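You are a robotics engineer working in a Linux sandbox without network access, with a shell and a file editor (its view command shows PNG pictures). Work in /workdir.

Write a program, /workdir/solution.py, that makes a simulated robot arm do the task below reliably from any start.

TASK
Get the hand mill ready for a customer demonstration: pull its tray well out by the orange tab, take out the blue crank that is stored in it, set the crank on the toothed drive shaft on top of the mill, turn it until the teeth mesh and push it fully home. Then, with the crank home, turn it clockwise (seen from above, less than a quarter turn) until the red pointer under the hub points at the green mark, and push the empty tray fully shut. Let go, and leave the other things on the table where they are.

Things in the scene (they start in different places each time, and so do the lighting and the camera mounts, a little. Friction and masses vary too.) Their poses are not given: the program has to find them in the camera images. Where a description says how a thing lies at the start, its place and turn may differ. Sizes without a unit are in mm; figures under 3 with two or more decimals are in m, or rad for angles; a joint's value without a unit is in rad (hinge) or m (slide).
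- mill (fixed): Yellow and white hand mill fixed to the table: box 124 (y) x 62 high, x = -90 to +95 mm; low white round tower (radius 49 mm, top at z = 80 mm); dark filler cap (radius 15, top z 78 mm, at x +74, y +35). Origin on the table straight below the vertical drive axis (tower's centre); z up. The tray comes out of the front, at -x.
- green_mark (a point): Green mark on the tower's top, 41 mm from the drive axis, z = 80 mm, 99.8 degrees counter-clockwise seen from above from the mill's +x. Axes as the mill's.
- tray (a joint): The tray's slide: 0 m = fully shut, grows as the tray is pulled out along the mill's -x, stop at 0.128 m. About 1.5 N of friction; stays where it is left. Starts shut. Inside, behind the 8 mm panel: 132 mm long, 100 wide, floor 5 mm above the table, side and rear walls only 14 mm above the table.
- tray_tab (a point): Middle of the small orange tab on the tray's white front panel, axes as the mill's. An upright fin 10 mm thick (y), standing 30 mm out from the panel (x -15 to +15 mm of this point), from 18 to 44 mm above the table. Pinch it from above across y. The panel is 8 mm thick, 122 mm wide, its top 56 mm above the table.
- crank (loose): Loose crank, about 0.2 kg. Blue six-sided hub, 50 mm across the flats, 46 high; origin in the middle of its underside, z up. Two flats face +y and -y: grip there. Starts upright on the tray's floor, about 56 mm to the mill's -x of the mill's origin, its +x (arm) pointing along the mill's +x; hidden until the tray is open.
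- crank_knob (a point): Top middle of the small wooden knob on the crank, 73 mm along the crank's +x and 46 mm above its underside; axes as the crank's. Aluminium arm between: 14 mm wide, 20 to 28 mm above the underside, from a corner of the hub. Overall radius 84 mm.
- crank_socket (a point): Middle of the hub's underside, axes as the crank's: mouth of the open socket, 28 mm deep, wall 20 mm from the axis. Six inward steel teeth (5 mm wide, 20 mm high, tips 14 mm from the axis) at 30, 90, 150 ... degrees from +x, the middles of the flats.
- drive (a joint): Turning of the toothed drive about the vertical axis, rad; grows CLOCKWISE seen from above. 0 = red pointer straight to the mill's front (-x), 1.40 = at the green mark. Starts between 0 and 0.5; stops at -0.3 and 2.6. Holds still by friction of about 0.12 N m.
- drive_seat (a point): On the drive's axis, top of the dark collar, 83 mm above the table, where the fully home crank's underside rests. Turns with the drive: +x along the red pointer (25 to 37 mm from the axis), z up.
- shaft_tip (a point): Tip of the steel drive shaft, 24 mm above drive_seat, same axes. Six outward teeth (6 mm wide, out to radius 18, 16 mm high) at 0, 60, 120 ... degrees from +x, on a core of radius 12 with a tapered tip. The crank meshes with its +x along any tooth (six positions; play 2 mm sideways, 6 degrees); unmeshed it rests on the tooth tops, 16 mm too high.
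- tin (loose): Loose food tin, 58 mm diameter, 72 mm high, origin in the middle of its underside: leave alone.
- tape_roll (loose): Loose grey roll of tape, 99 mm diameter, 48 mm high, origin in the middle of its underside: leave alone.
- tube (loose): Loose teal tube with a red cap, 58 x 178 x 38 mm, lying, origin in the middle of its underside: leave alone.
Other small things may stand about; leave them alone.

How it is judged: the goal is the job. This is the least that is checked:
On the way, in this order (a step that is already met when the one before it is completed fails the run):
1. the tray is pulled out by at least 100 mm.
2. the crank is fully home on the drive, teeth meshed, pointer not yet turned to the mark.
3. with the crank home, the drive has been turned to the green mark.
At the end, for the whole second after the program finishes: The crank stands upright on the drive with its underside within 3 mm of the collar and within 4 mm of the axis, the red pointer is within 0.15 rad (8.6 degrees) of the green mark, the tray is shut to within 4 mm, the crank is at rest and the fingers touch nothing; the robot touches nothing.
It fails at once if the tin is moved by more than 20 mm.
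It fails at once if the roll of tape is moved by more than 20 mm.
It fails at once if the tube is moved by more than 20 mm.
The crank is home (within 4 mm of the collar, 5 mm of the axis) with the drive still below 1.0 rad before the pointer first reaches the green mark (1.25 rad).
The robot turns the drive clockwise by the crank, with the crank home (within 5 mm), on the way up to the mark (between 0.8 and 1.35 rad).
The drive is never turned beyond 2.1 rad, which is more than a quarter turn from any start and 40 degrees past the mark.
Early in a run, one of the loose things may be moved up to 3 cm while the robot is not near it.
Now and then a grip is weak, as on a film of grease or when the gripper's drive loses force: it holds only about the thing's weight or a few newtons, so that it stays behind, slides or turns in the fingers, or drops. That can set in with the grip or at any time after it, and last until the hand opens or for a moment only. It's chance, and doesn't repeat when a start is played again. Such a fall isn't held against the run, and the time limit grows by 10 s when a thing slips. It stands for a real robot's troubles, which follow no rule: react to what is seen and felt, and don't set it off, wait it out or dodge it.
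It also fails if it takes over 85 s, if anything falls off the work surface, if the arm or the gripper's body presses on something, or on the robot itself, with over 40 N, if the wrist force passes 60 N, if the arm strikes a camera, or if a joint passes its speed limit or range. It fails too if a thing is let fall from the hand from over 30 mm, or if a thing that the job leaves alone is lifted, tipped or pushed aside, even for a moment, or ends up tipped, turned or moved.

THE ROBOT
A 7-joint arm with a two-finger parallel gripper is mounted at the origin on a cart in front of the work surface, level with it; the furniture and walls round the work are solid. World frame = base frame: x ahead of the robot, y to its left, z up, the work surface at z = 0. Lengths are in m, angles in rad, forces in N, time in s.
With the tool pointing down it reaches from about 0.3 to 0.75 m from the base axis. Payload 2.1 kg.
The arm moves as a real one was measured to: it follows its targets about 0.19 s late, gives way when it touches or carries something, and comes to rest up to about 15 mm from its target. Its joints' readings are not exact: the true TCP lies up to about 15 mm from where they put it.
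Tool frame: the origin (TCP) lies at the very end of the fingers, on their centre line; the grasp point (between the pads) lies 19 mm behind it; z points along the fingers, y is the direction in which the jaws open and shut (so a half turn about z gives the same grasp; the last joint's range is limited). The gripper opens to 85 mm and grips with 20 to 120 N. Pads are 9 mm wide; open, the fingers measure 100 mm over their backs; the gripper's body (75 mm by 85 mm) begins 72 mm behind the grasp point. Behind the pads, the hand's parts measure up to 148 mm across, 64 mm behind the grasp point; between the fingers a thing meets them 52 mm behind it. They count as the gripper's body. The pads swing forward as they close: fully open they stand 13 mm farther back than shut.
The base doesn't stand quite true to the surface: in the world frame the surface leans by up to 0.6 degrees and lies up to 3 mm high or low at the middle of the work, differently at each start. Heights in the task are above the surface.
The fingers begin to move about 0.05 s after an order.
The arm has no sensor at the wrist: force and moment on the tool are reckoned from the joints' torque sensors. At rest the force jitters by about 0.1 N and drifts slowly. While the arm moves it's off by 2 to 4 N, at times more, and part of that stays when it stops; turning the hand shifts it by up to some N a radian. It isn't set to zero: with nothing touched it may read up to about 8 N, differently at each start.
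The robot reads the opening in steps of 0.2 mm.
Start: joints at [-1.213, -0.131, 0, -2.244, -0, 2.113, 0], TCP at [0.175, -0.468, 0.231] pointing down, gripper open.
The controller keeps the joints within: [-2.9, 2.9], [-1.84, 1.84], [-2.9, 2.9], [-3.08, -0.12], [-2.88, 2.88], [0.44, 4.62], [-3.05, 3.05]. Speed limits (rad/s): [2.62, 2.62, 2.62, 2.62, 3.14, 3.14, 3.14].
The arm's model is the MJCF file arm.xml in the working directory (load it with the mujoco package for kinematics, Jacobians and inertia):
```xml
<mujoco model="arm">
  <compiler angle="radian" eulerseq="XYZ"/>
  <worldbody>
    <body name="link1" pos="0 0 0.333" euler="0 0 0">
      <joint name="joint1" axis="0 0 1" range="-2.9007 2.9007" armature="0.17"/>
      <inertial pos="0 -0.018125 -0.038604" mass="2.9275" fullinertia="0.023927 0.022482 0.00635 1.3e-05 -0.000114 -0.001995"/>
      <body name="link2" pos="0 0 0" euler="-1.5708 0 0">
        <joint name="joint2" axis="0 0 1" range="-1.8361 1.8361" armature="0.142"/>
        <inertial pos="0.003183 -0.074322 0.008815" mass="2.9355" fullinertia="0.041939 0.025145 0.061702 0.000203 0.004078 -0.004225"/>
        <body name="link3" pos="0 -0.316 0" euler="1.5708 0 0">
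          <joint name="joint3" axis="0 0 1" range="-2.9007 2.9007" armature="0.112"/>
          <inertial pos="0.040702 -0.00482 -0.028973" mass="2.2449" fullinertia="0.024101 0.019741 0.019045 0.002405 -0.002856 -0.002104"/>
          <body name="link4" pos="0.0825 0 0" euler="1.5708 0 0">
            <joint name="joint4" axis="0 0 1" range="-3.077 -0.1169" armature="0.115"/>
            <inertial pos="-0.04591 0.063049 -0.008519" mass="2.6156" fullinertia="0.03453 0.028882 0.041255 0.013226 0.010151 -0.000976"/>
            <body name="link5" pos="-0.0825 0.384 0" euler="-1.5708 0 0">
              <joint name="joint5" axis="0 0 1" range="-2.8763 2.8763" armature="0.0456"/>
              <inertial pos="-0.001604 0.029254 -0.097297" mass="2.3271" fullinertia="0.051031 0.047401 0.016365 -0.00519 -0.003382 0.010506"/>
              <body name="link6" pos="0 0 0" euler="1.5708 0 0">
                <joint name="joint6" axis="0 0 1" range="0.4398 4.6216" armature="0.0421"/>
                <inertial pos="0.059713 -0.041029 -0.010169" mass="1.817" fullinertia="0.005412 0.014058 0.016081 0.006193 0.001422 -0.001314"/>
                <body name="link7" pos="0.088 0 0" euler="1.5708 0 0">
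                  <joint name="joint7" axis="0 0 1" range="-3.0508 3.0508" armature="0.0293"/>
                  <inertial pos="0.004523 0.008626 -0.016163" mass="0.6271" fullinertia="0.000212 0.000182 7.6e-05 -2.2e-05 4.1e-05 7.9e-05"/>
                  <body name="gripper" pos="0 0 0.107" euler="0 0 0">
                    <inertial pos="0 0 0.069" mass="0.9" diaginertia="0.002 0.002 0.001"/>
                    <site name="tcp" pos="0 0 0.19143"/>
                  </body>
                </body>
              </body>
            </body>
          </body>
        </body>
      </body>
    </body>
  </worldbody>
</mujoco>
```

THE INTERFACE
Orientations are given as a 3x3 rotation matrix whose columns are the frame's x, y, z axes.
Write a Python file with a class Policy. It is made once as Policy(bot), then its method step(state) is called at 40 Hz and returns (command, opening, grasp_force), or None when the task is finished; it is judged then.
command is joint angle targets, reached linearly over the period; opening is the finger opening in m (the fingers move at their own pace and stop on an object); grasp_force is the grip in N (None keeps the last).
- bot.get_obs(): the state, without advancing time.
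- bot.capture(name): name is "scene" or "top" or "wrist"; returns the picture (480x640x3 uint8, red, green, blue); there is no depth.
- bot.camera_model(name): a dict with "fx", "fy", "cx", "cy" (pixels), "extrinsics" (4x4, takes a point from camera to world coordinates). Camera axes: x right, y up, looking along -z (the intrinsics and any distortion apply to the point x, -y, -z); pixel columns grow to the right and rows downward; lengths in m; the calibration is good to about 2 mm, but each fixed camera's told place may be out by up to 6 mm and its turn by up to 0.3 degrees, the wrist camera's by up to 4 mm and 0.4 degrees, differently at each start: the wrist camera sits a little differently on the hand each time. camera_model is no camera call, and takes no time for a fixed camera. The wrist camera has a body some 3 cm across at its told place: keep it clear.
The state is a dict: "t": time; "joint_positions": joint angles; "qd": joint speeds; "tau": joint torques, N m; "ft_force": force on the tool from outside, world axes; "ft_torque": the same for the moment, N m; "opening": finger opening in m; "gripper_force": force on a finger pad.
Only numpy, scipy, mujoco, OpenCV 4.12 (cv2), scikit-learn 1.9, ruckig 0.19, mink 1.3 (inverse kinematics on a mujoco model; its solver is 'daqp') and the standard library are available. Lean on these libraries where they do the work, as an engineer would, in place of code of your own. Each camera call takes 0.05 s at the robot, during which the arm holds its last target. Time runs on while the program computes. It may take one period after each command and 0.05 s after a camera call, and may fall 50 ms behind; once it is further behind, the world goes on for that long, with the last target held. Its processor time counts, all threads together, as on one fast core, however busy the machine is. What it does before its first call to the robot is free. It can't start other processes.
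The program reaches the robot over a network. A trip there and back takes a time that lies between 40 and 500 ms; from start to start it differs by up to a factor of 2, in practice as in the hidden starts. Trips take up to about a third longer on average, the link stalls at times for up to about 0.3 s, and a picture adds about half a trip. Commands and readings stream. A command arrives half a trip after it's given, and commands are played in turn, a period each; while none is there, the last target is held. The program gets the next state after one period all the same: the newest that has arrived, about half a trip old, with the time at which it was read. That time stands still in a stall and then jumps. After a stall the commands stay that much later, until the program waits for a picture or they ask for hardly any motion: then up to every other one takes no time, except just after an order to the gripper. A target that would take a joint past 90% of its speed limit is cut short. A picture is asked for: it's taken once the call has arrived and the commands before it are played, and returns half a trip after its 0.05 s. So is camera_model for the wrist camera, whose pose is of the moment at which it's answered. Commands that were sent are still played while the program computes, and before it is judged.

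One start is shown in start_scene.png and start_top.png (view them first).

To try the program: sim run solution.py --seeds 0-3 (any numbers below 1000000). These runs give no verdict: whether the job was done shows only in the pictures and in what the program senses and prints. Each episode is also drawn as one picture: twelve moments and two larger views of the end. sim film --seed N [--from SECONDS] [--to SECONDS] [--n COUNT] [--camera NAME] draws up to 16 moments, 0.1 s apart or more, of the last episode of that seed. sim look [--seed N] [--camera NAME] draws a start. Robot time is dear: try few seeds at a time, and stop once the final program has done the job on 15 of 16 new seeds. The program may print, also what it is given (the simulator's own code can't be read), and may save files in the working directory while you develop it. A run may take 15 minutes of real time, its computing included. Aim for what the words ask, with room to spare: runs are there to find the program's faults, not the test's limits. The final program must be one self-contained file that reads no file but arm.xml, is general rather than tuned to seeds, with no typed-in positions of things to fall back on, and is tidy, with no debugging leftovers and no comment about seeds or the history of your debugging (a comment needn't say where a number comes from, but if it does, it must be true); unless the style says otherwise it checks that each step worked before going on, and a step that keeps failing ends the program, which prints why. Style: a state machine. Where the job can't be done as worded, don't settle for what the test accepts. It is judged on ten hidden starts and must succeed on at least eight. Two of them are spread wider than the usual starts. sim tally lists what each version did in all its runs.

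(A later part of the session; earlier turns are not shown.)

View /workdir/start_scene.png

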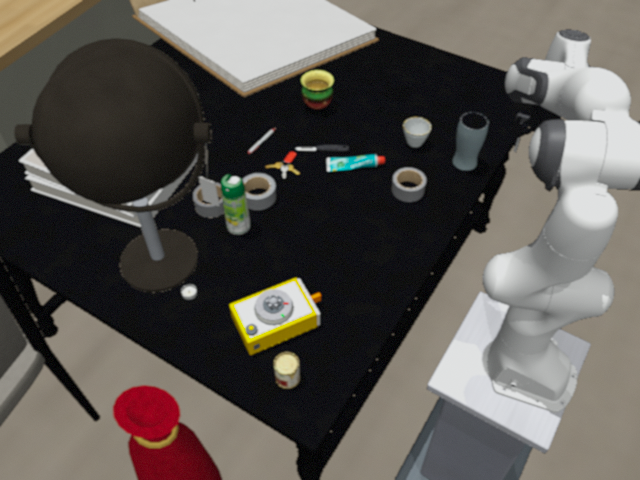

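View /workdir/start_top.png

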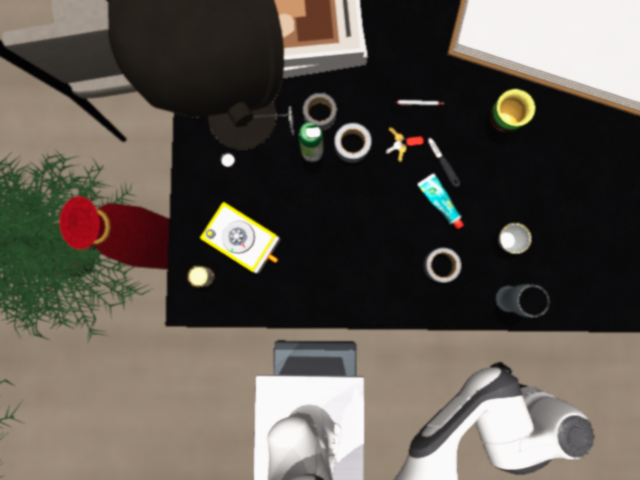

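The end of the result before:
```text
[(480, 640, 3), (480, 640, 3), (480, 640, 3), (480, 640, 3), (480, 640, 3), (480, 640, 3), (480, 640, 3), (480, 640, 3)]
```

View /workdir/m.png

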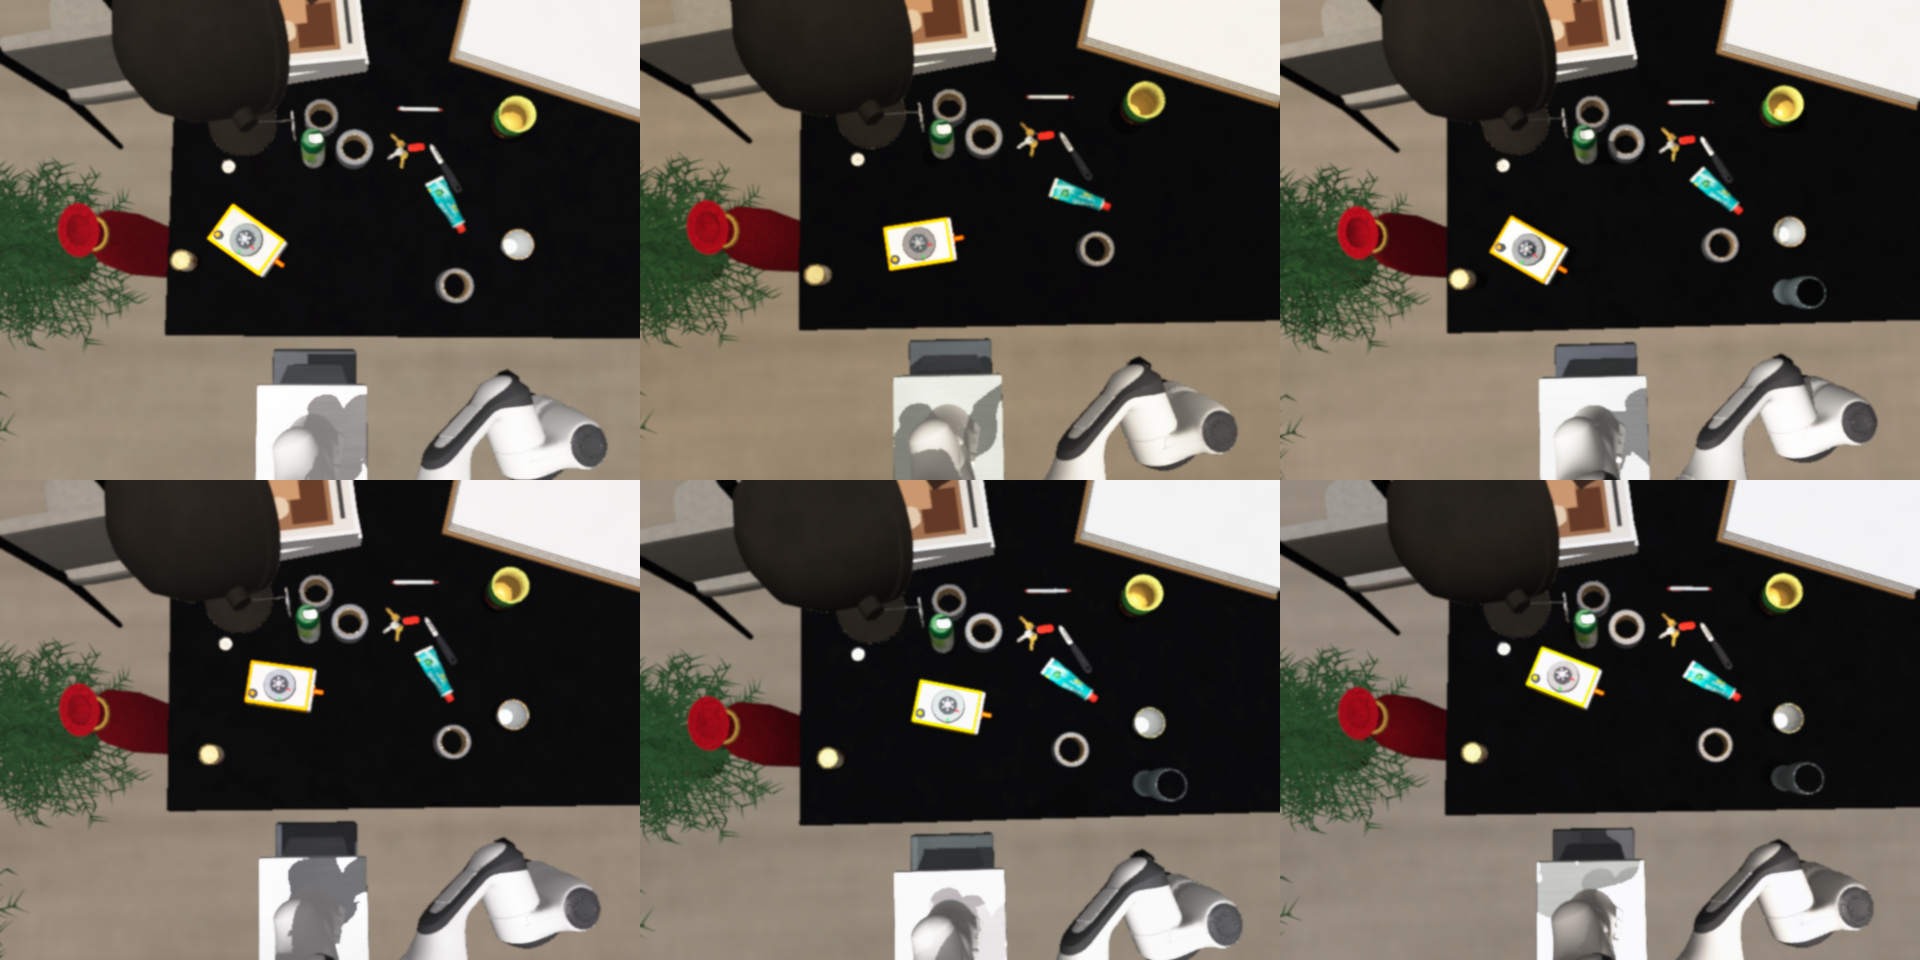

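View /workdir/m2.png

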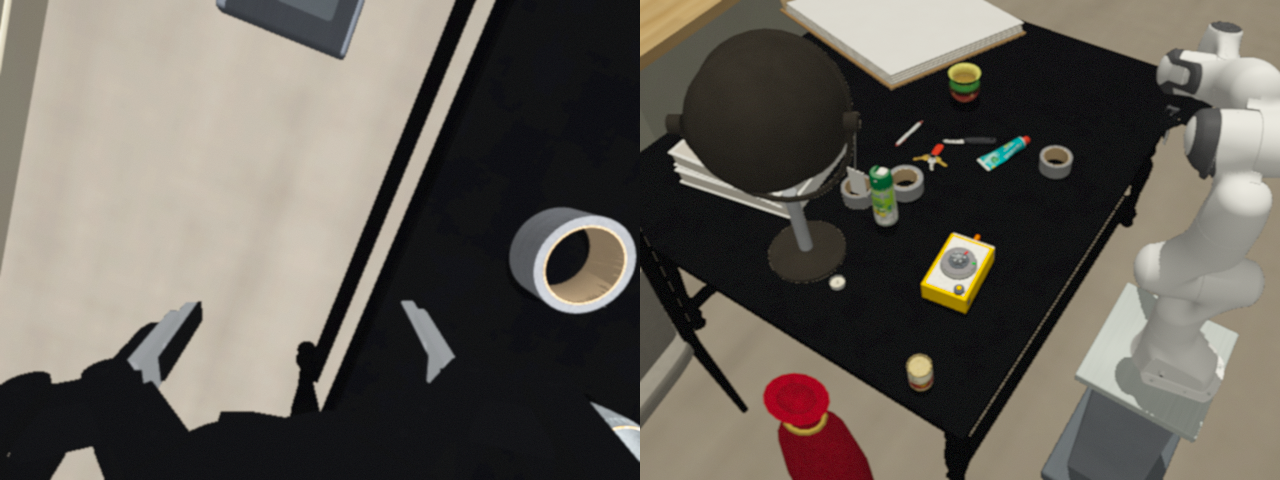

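```bash
cd /workdir; mkdir -p dev data; cat > dev/p0.py <<'E'
import numpy as np, pickle, mujoco, time
np.set_printoptions(precision=4,suppress=True,linewidth=150)
class Policy:
    def __init__(s,bot):
        s.bot=bot; s.n=0
        o=bot.get_obs(); print(o); s.q=np.array(o['joint_positions'])
        m=mujoco.MjModel.from_xml_path('arm.xml'); d=mujoco.MjData(m); d.qpos[:]=s.q; mujoco.mj_kinematics(m,d)
        T=np.eye(4);T[:3,:3]=d.site_xmat[0].reshape(3,3);T[:3,3]=d.site_xpos[0]; print(T)
        D={}
        for c in ['scene','top','wrist']:
            k=bot.camera_model(c); print(c,k,bot.get_obs()['t']); D[c]=(k,bot.capture(c)); print(bot.get_obs()['t'])
        print(np.linalg.inv(T)@np.array(k['extrinsics']))
        pickle.dump(D,open('data/p0.pkl','wb'))
    def step(s,st):
        s.n+=1
        print(s.n,st['t'],st['opening'],st['ft_force'],st['gripper_force'])
        if s.n>30: return None
        return s.q,0.0,20
E
sim run dev/p0.py --seeds 0
```

```text
seed 0: ran (3.38 s)
  peaks (forces smoothed over 0.04 s; joint_speed as a share of its limit): {'wrist_N': 0.21, 'joint_speed': 0.0}
  printed:
    {'t': 0.0, 'joint_positions': array([-1.213 , -0.132 ,  0.    , -2.2434, -0.    ,  2.1125,  0.    ]), 'qd': array([-0.0018, -0.0011, -0.0016, -0.0002,  0.0007,  0.0026,  0.0008]), 'tau': array([ -1.0474, -27.3736,  -1.0726,  24.2296,   0.4502,   2.7585,   0.0604]), 'ft_force': array([ 1.4222,  1.2751, -2.0428]), 'ft_torque': array([ 0.2028, -0.1415,  0.0521]), 'gripper_force': 0.0, 'opening': 0.085428}
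    [[ 0.3502 -0.9367  0.0004  0.1752]
     [-0.9367 -0.3502 -0.0011 -0.4686]
     [ 0.0012 -0.     -1.      0.2319]
     [ 0.      0.      0.      1.    ]]
    scene {'fx': 634.7978419968499, 'fy': 634.7978419968499, 'cx': 326.0547794533259, 'cy': 229.44913402056991, 'extrinsics': array([[-0.8691,  0.3709, -0.3273, -0.0253],
           [-0.4943, -0.6763,  0.5461,  0.8736],
           [-0.0188,  0.6364,  0.7711,  1.391 ],
           [ 0.    ,  0.    ,  0.    ,  1.    ]])} 0.0
    0.2417
    top {'fx': 465.6779928525363, 'fy': 465.6779928525363, 'cx': 320.02925957272896, 'cy': 242.34174784091576, 'extrinsics': array([[ 0.0027,  0.9948, -0.1016,  0.4308],
           [-1.    ,  0.0023, -0.004 , -0.0267],
           [-0.0038,  0.1016,  0.9948,  1.4007],
           [ 0.    ,  0.    ,  0.    ,  1.    ]])} 0.2417
    0.5833
    wrist {'fx': 387.35105131004343, 'fy': 387.35105131004343, 'cx': 318.2657456129308, 'cy': 237.61450674065873, 'extrinsics': array([[ 0.9368, -0.3386, -0.0882,  0.1589],
           [ 0.3499,  0.906 ,  0.2382, -0.3976],
           [-0.0008, -0.254 ,  0.9672,  0.4038],
           [ 0.    ,  0.    ,  0.    ,  1.    ]])} 0.7917
    1.125
    [[ 0.0003 -0.9675 -0.2528 -0.072 ]
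     [-1.     -0.0001 -0.0008 -0.0096]
     [ 0.0008  0.2528 -0.9675 -0.172 ]
     [ 0.      0.      0.      1.    ]]
    1 1.125 0.085428 [ 1.3881  1.171  -2.0514] 0.0
    2 1.1417 0.085428 [ 1.4557  1.184  -2.0598] 0.0
    3 1.1833 0.085428 [ 1.4986  1.0907 -2.096 ] 0.0
    4 1.2083 0.085428 [ 1.4199  1.1402 -2.0646] 0.0
    5 1.225 0.085428 [ 1.4922  1.13   -1.9223] 0.0
    6 1.2583 0.085428 [ 1.4921  1.1712 -2.0335] 0.0
    7 1.2833 0.085428 [ 1.5214  1.1564 -2.0182] 0.0
    8 1.3 0.085428 [ 1.5007  1.1277 -2.0427] 0.0
    9 1.3333 0.085428 [ 1.4269  1.2214 -2.0629] 0.0
    10 1.3583 0.085428 [ 1.41    1.1198 -2.0688] 0.0
    11 1.3833 0.084105 [ 1.4313  1.0738 -2.1585] 0.0
    12 1.4 0.08183700000000001 [ 1.5189  1.191  -2.2725] 0.0
    13 1.4333 0.076923 [ 1.4873  1.0957 -2.3227] 0.0
    14 1.45 0.074466 [ 1.4528  1.21   -2.1982] 0.0
    15 1.475 0.070686 [ 1.4372  1.171  -2.2715] 0.0
    16 1.5083 0.06577200000000001 [ 1.6164  1.2613 -2.3488] 0.0
    17 1.5167 0.064449 [ 1.4613  1.2216 -2.2634] 0.0
    18 1.5583 0.05821200000000001 [ 1.4442  1.1193 -2.2818] 0.0
    19 1.5833 0.054432 [ 1.5952  1.277  -2.1879] 0.0
    20 1.6083 0.050841000000000004 [ 1.5281  1.2506 -2.0686] 0.0
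    21 1.6333 0.047061000000000006 [ 1.4531  1.1499 -2.0979] 0.0
    22 1.6583 0.043281 [ 1.6134  1.2387 -2.1723] 0.0
    23 1.6833 0.039501 [ 1.4831  1.3675 -2.1329] 0.0
    24 1.7083 0.035721 [ 1.5659  1.2344 -2.0801] 0.0
    25 1.7333 0.031941000000000004 [ 1.4854  1.202  -2.2648] 0.0
    26 1.7583 0.028161000000000002 [ 1.6029  1.1518 -2.1059] 0.0
    27 1.775 0.025704 [ 1.5656  1.3626 -2.0364] 0.0
    28 1.8083 0.020790000000000003 [ 1.6008  1.3253 -2.1682] 0.0
    29 1.8333 0.01701 [ 1.5479  1.2045 -2.1907] 0.0
    30 1.8583 0.01323 [ 1.4669  1.113  -2.1463] 0.0
    31 1.8833 0.00945 [ 1.6528  1.2599 -2.122 ] 0.0
seed 0 drawn, picture: /workdir/pics/film_1_0.png
1 run
```

```bash
cd /workdir; cat > dev/g.py <<'E'
import pickle,numpy as np,cv2
np.set_printoptions(precision=3,suppress=True)
D=pickle.load(open('data/p0.pkl','rb'))
def ray(c,u,v):
    k=D[c][0];E=k['extrinsics'];d=E[:3,:3]@np.array([(u-k['cx'])/k['fx'],-(v-k['cy'])/k['fy'],-1]);return E[:3,3],d/np.linalg.norm(d)
def pl(c,u,v,z):
    o,d=ray(c,u,v);return o+d*(z-o[2])/d[2]
def tri(a,b):
    A=0;B=0
    for o,d in (ray('top',*a),ray('scene',*b)):
        P=np.eye(3)-np.outer(d,d);A=A+P;B=B+P@o
    return np.linalg.solve(A,B)
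for n,p in dict(mill0=(246,240,.08),m1=(278,243,.08),m5=(281,196,.08),m3=(279,203,.08),lampbase=(242,122,0),tealight=(228,166,0.01),spray=(313,158,0),edge=(300,335,0),left=(168,300,0),glass=(505,292,0),tape=(455,285,.048)).items(): print(n,pl('top',*p))
cv2.imwrite('m.png',np.hstack([cv2.resize(D[c][1][...,::-1],None,fx=1.5,fy=1.5) for c in('top','scene')]))
for z in (.3,.4,.5,.6,.7): print(z,pl('top',200,20,z),pl('scene',120,120,z),pl('top',200,118,z))
E
python dev/g.py
```

View /workdir/m.png

View /workdir/pics/film_1_0.png

```text
mill0 [0.572 0.19  0.08 ]
m1 [0.564 0.098 0.08 ]
m5 [0.7   0.091 0.08 ]
m3 [0.679 0.097 0.08 ]
lampbase [0.949 0.222 0.   ]
tealight [0.807 0.261 0.01 ]
spray [0.835 0.001 0.   ]
edge [0.298 0.038 0.   ]
left [0.4   0.433 0.   ]
glass [ 0.426 -0.574  0.   ]
tape [ 0.446 -0.412  0.048]
0.3 [1.101 0.279 0.3  ] [1.096 0.037 0.3  ] [0.848 0.272 0.3  ]
0.4 [1.04  0.252 0.4  ] [0.993 0.114 0.4  ] [0.81  0.245 0.4  ]
0.5 [0.979 0.224 0.5  ] [0.89  0.191 0.5  ] [0.772 0.218 0.5  ]
0.6 [0.919 0.196 0.6  ] [0.787 0.267 0.6  ] [0.734 0.191 0.6  ]
0.7 [0.858 0.168 0.7  ] [0.685 0.344 0.7  ] [0.696 0.163 0.7  ]
```

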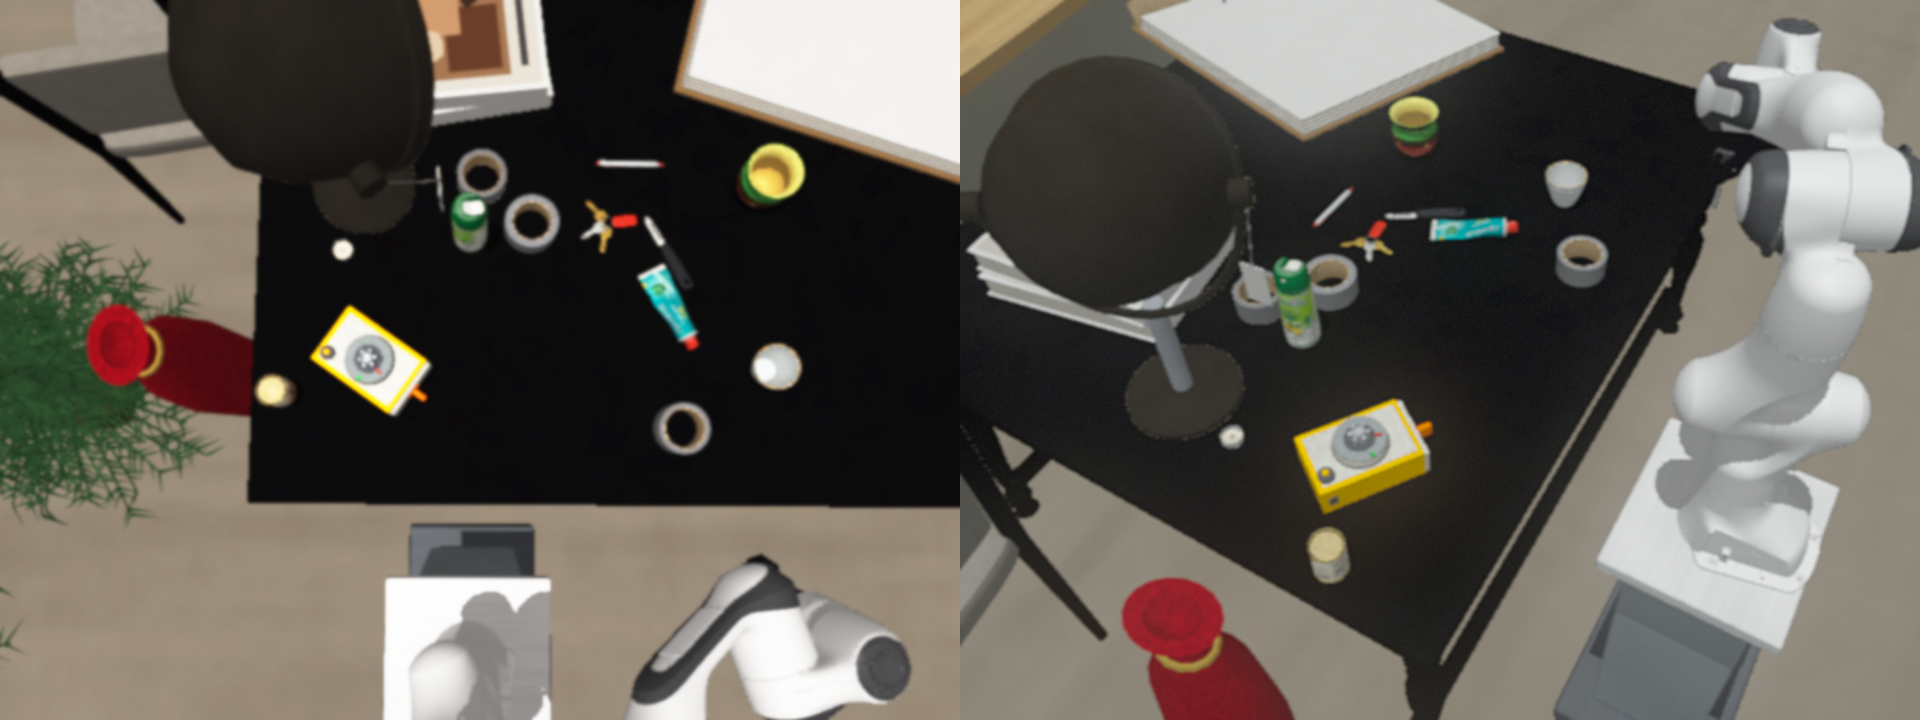

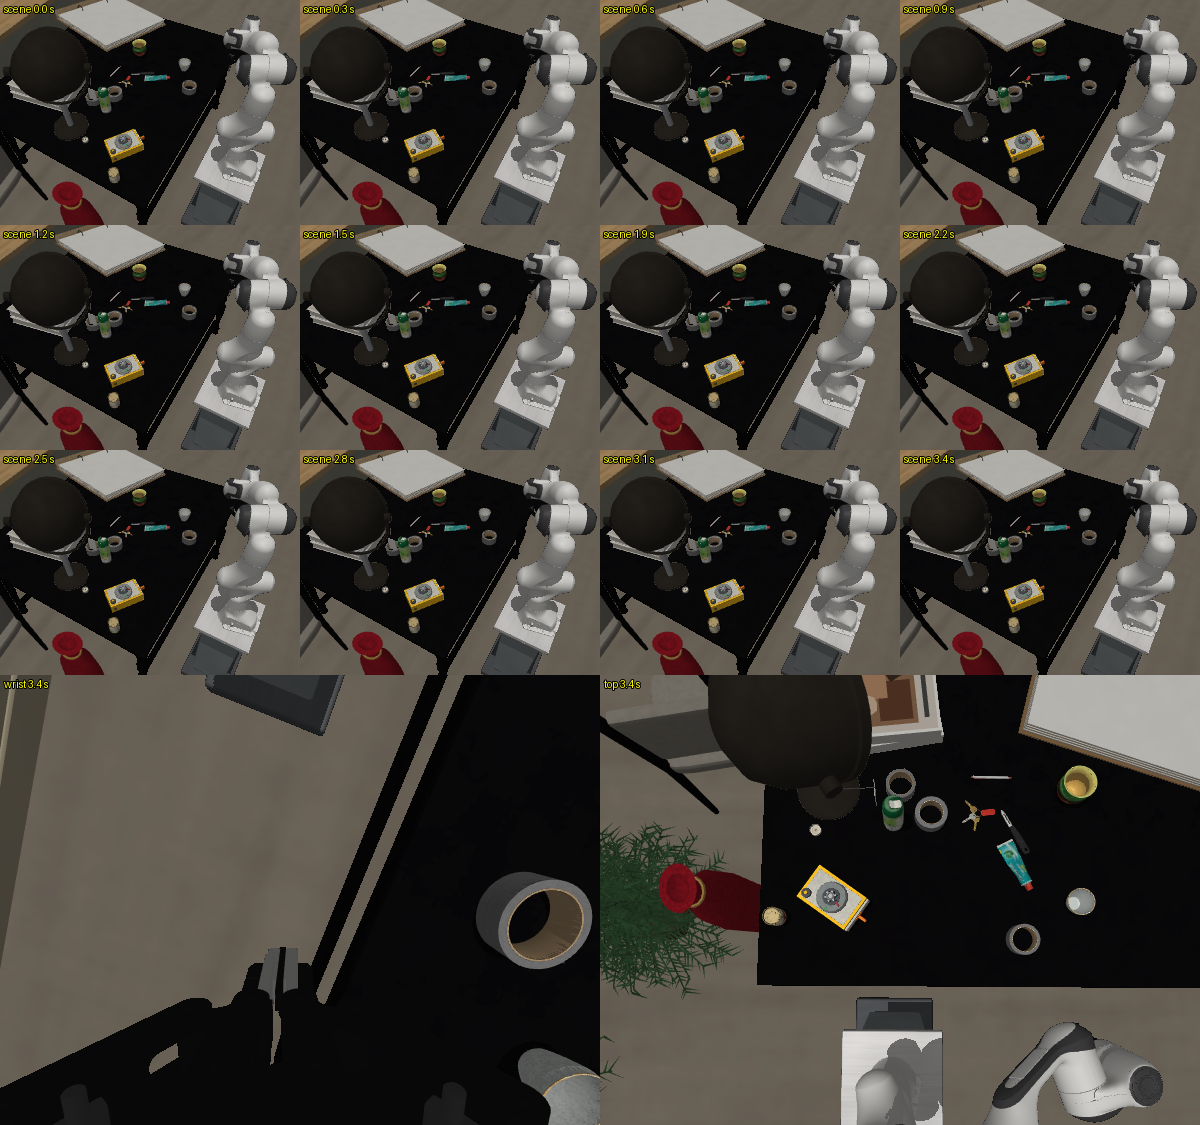

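```bash
cd /workdir; cat > dev/p1.py <<'E'
import numpy as np, pickle, mujoco, time, cv2, mink
from scipy.spatial.transform import Rotation as Rot
np.set_printoptions(precision=4,suppress=True,linewidth=150)
def back(k,uv,z):
    E=k['extrinsics'];d=np.c_[(uv[:,0]-k['cx'])/k['fx'],-(uv[:,1]-k['cy'])/k['fy'],-np.ones(len(uv))]@E[:3,:3].T
    return E[:3,3]+d*((z-E[2,3])/d[:,2])[:,None]
def coarse(img,k):
    h=cv2.cvtColor(img,cv2.COLOR_RGB2HSV)
    y=cv2.inRange(h,(21,110,120),(35,255,255)); o=cv2.inRange(h,(6,170,150),(19,255,255))
    n,L=cv2.connectedComponents(cv2.dilate(y,np.ones((5,5))))
    best=None
    for i in range(1,n):
        v,u=np.nonzero((L==i)&(y>0))
        if len(u)<80: continue
        P=back(k,np.c_[u,v],.062)[:,:2]
        c,(w,l),a=cv2.minAreaRect(P.astype(np.float32)*1000); a=np.radians(a)
        if w<l: w,l,a=l,w,a+np.pi/2
        e=abs(w-185)+abs(l-124)
        if best is None or e<best[0]: best=(e,np.array(c)/1000,a,w,l)
    e,c,a,w,l=best
    v,u=np.nonzero(o);P=back(k,np.c_[u,v],.044)[:,:2]-c
    ax=np.array([np.cos(a),np.sin(a)])
    if (np.linalg.norm(P-.115*ax,axis=1)<.02).sum()>(np.linalg.norm(P+.115*ax,axis=1)<.02).sum(): a+=np.pi
    print(best); return c,(a+np.pi)%(2*np.pi)-np.pi
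class Policy:
    def __init__(s,bot):
        s.bot=bot
        s.m=mujoco.MjModel.from_xml_path('arm.xml'); s.d=mujoco.MjData(s.m); s.cfg=mink.Configuration(s.m)
        s.task=mink.FrameTask('tcp','site',1.,1.); s.post=mink.PostureTask(s.m,cost=[0,0,.03,0,0,0,0])
        s.post.set_target(np.zeros(7))
        s.st=bot.get_obs(); s.q=s.st['joint_positions'].copy(); s.cfg.update(s.q)
        s.log=[];s.pics=[];s.g=s.run(); s.op=.085
    def fk(s,q):
        s.d.qpos[:]=q; mujoco.mj_kinematics(s.m,s.d); T=np.eye(4);T[:3,:3]=s.d.site_xmat[0].reshape(3,3);T[:3,3]=s.d.site_xpos[0];return T
    def ik(s,x):
        T=np.eye(4);T[:3,:3]=Rot.from_euler('xz',[np.pi,x[3]]).as_matrix();T[:3,3]=x[:3]
        s.task.set_target(mink.SE3.from_matrix(T))
        for i in range(2): s.cfg.integrate_inplace(mink.solve_ik(s.cfg,[s.task,s.post],1.,'daqp',damping=1e-6),1.)
        return s.cfg.q.copy()
    def move(s,x,T,hold=.8):
        x=np.array(x);x0=s.x;n=int(T*40)
        for i in range(1,n+1):
            u=i/n;s.x=x0+(x-x0)*(u**3*(10-15*u+6*u*u));s.q=s.ik(s.x);yield
        for i in range(int(hold*40)): yield
    def pic(s):
        im=s.bot.capture('wrist');o=s.bot.get_obs();k=s.bot.camera_model('wrist');o2=s.bot.get_obs();T=s.fk(o2['joint_positions'])
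        s.pics.append((im,k,o,T)); print(o['t'],s.x,T[:3,3]-s.x[:3],o['joint_positions']-s.q,(np.linalg.inv(T)@k['extrinsics'])[:3,3],o['ft_force'])
    def run(s):
        k=s.bot.camera_model('top');im=s.bot.capture('top');c,a=coarse(im,k);print(c,a);s.top=(im,k)
        T=s.fk(s.q);s.x=np.r_[T[:3,3],np.arctan2(T[1,0],T[0,0])]
        ex=np.array([np.cos(a),np.sin(a)]);ey=np.array([-ex[1],ex[0]])
        def P(x,y,z,dy=0): return np.r_[c+x*ex+y*ey,z,a-np.pi+dy]
        yield from s.move(P(-.11,0,.24),3.);s.pic()
        yield from s.move(P(-.05,0,.17),1.);s.pic()
        yield from s.move(P(-.115,0,.12),1.);s.pic()
        yield from s.move(P(-.115,0,.09),.6);s.pic()
        yield from s.move(P(-.24,0,.09),1.5);s.pic()
        yield from s.move(P(-.18,0,.15),1.);s.pic()
        s.op=.05
        yield from s.move(P(-.06,0,.15),1.2);s.pic()
        yield from s.move(P(0,0,.15,.7),1.2);s.pic()
        s.op=0
        yield from s.move(P(0,0,.15,-.4),1.5);s.pic()
        yield from s.move(P(0.005,0,.15,-.4),.3)
        yield from s.move(P(0.010,0,.15,-.4),.3)
        yield from s.move(P(0.015,0,.15,-.4),.3)
        yield from s.move(P(0.0,0,.15,-.4),.3);s.pic()
        pickle.dump((s.log,s.pics,s.top),open('data/p1_%.3f.pkl'%c[0],'wb'))
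    def step(s,st):
        s.st=st
        try: next(s.g)
        except StopIteration: return None
        s.log.append((st,s.q.copy(),s.x.copy()))
        return s.q,s.op,40
E
sim run dev/p1.py --seeds 0; sim run dev/p1.py --seeds 5; ls data
```

```text
seed 0: ran (30.77 s, 0.05 s of it while the program computed)
  peaks (forces smoothed over 0.04 s; joint_speed as a share of its limit): {'wrist_N': 0.88, 'joint_speed': 0.53}
  printed:
    (11.27728271484375, array([0.5774, 0.1954]), np.float64(0.9584530341918873), 189.7935333251953, 130.48374938964844)
    [0.5774 0.1954] 0.9584530341918871
    4.3833 [ 0.5142  0.1054  0.24   -2.1831] [-0.0043 -0.0032 -0.003 ] [-0.0135 -0.0133  0.0093 -0.0238 -0.      0.0128 -0.0205] [-0.0721 -0.0095 -0.172 ] [ 2.7048 -0.6297 -2.7136]
    6.725 [ 0.5487  0.1545  0.17   -2.1831] [-0.0074 -0.0041 -0.0016] [-0.012  -0.0103  0.0083 -0.0149  0.     -0.01   -0.0197] [-0.072  -0.0096 -0.172 ] [ 3.9718 -0.3466 -3.4383]
    9.0667 [ 0.5113  0.1013  0.12   -2.1831] [ 0.0011  0.0006 -0.0039] [ 0.0053  0.0254 -0.0044  0.0286  0.     -0.0275  0.015 ] [-0.072  -0.0096 -0.172 ] [ 4.1564 -0.4579 -2.3604]
    11.0 [ 0.5113  0.1013  0.09   -2.1831] [-0.0039 -0.0004  0.0005] [ 0.0053  0.0005 -0.0044  0.0079  0.     -0.0272  0.0149] [-0.072  -0.0096 -0.172 ] [ 4.2319 -0.8989 -1.5901]
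    13.8417 [ 0.4395 -0.001   0.09   -2.1831] [ 0.0006  0.0017 -0.0036] [ 0.0089  0.0255 -0.0052  0.0265  0.     -0.027   0.0166] [-0.072  -0.0096 -0.172 ] [ 4.9598 -0.4296 -2.4864]
    16.1833 [ 0.474   0.0481  0.15   -2.1831] [ 0.     -0.0027 -0.0052] [-0.0033  0.0066 -0.0024 -0.0085  0.      0.0179 -0.0214] [-0.072  -0.0096 -0.172 ] [ 3.0807 -1.472  -2.6596]
    18.7083 [ 0.5429  0.1463  0.15   -2.1831] [-0.0033 -0.0036 -0.0019] [-0.0029 -0.0127 -0.0017 -0.0246  0.      0.0185 -0.0207] [-0.0721 -0.0096 -0.172 ] [ 2.843  -0.4847 -3.033 ]
    21.2417 [ 0.5774  0.1954  0.15   -1.4831] [-0.0034 -0.0035 -0.0013] [-0.0021 -0.0155 -0.0015 -0.0282  0.      0.0201  0.0121] [-0.0721 -0.0096 -0.172 ] [ 2.3951  0.725  -2.7037]
    24.0583 [ 0.5774  0.1954  0.15   -2.5831] [-0.0037 -0.0036 -0.0014] [-0.0021 -0.0155 -0.0015 -0.0281  0.      0.0187 -0.0201] [-0.072  -0.0096 -0.172 ] [ 3.6536 -2.4551 -2.4522]
    29.1417 [ 0.5774  0.1954  0.15   -2.5831] [ 0.0046  0.0017 -0.0034] [ 0.0034  0.0177 -0.0031  0.0164  0.      0.0019 -0.0074] [-0.072  -0.0096 -0.172 ] [ 4.8365 -2.112  -2.5255]
seed 0 drawn, picture: /workdir/pics/film_2_0.png
1 run
seed 5: ran (29.27 s)
  peaks (forces smoothed over 0.04 s; joint_speed as a share of its limit): {'wrist_N': 0.95, 'joint_speed': 0.42}
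  printed:
    (6.9125213623046875, array([0.6966, 0.0739]), np.float64(1.1723348302875134), 186.59268188476562, 129.31983947753906)
    [0.6966 0.0739] 1.1723348302875136
    4.2583 [ 0.6539 -0.0275  0.24   -1.9693] [-0.0042 -0.0008 -0.0025] [-0.0086 -0.0177  0.0071 -0.0335  0.      0.0217 -0.0191] [-0.0721 -0.0096 -0.172 ] [ 0.5609 -2.5913 -1.3092]
    6.4667 [ 0.6772  0.0278  0.17   -1.9693] [-0.0088 -0.001  -0.0011] [-0.0065 -0.0138  0.0054 -0.0212 -0.     -0.008  -0.018 ] [-0.072  -0.0096 -0.172 ] [ 2.4613 -3.1729 -1.1189]
    8.6917 [ 0.652  -0.0321  0.12   -1.9693] [-0.0017 -0.0009 -0.001 ] [ 0.0034  0.0109 -0.0046  0.0191  0.     -0.0275  0.014 ] [-0.0721 -0.0096 -0.172 ] [ 1.1112 -1.9623 -0.8919]
    10.4833 [ 0.652  -0.0321  0.09   -1.9693] [-0.004  -0.0008 -0.0004] [ 0.0034  0.0031 -0.0046  0.0086  0.     -0.0245  0.0139] [-0.072  -0.0096 -0.172 ] [ 1.9725 -1.8821  0.1295]
    13.1917 [ 0.6035 -0.1473  0.09   -1.9693] [ 0.0021 -0.0001 -0.0044] [ 0.0074  0.0257 -0.0063  0.0333  0.     -0.0279  0.0155] [-0.072  -0.0096 -0.172 ] [ 1.5612 -1.9724 -0.6825]
    15.4417 [ 0.6267 -0.092   0.15   -1.9693] [ 0.0002 -0.0007 -0.0046] [ 0.0014  0.0027 -0.0024 -0.0099  0.      0.0177 -0.0184] [-0.072  -0.0096 -0.172 ] [ 0.5722 -1.9126 -1.0114]
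    17.85 [ 0.6733  0.0186  0.15   -1.9693] [-0.0047 -0.0005 -0.0013] [ 0.0006 -0.0177 -0.0011 -0.0327 -0.      0.0206 -0.0182] [-0.072  -0.0096 -0.172 ] [ 0.1819 -2.4049  0.7824]
    20.2583 [ 0.6966  0.0739  0.15   -1.2693] [-0.0042 -0.0013 -0.0009] [-0.0001 -0.0194 -0.0011 -0.0355 -0.      0.0227  0.0135] [-0.072  -0.0096 -0.172 ] [ 0.949  -2.261   0.6639]
    22.95 [ 0.6966  0.0739  0.15   -2.3693] [-0.005  -0.0014 -0.0012] [-0.0001 -0.0193 -0.0011 -0.0355 -0.      0.0202 -0.0186] [-0.072  -0.0096 -0.172 ] [ 2.555  -1.8488 -0.4561]
    27.7667 [ 0.6966  0.0739  0.15   -2.3693] [ 0.0022 -0.0002 -0.0013] [ 0.0023  0.0054 -0.0029  0.0046  0.      0.0044 -0.0018] [-0.0721 -0.0096 -0.172 ] [ 2.6245 -2.2713 -1.0034]
seed 5 drawn, picture: /workdir/pics/film_3_5.png
1 run
p0.pkl
p1_0.577.pkl
p1_0.697.pkl
```

```bash
cd /workdir; cat > dev/v1.py <<'E'
import pickle,numpy as np,cv2
log,pics,top=pickle.load(open('data/p1_0.577.pkl','rb'))
I=[p[0][...,::-1] for p in pics]
cv2.imwrite('m.png',np.vstack([np.hstack(I[0:3]),np.hstack(I[3:6]),np.hstack(I[6:9])]))
cv2.imwrite('m2.png',cv2.resize(I[1],None,fx=2.5,fy=2.5,interpolation=cv2.INTER_CUBIC))
E
python dev/v1.py; python -c "import matplotlib"
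```

View /workdir/m.png

View /workdir/m2.png

View /workdir/pics/film_3_5.png

```text
Traceback (most recent call last):
  File "<string>", line 1, in <module>
    import matplotlib
ModuleNotFoundError: No module named 'matplotlib'
```

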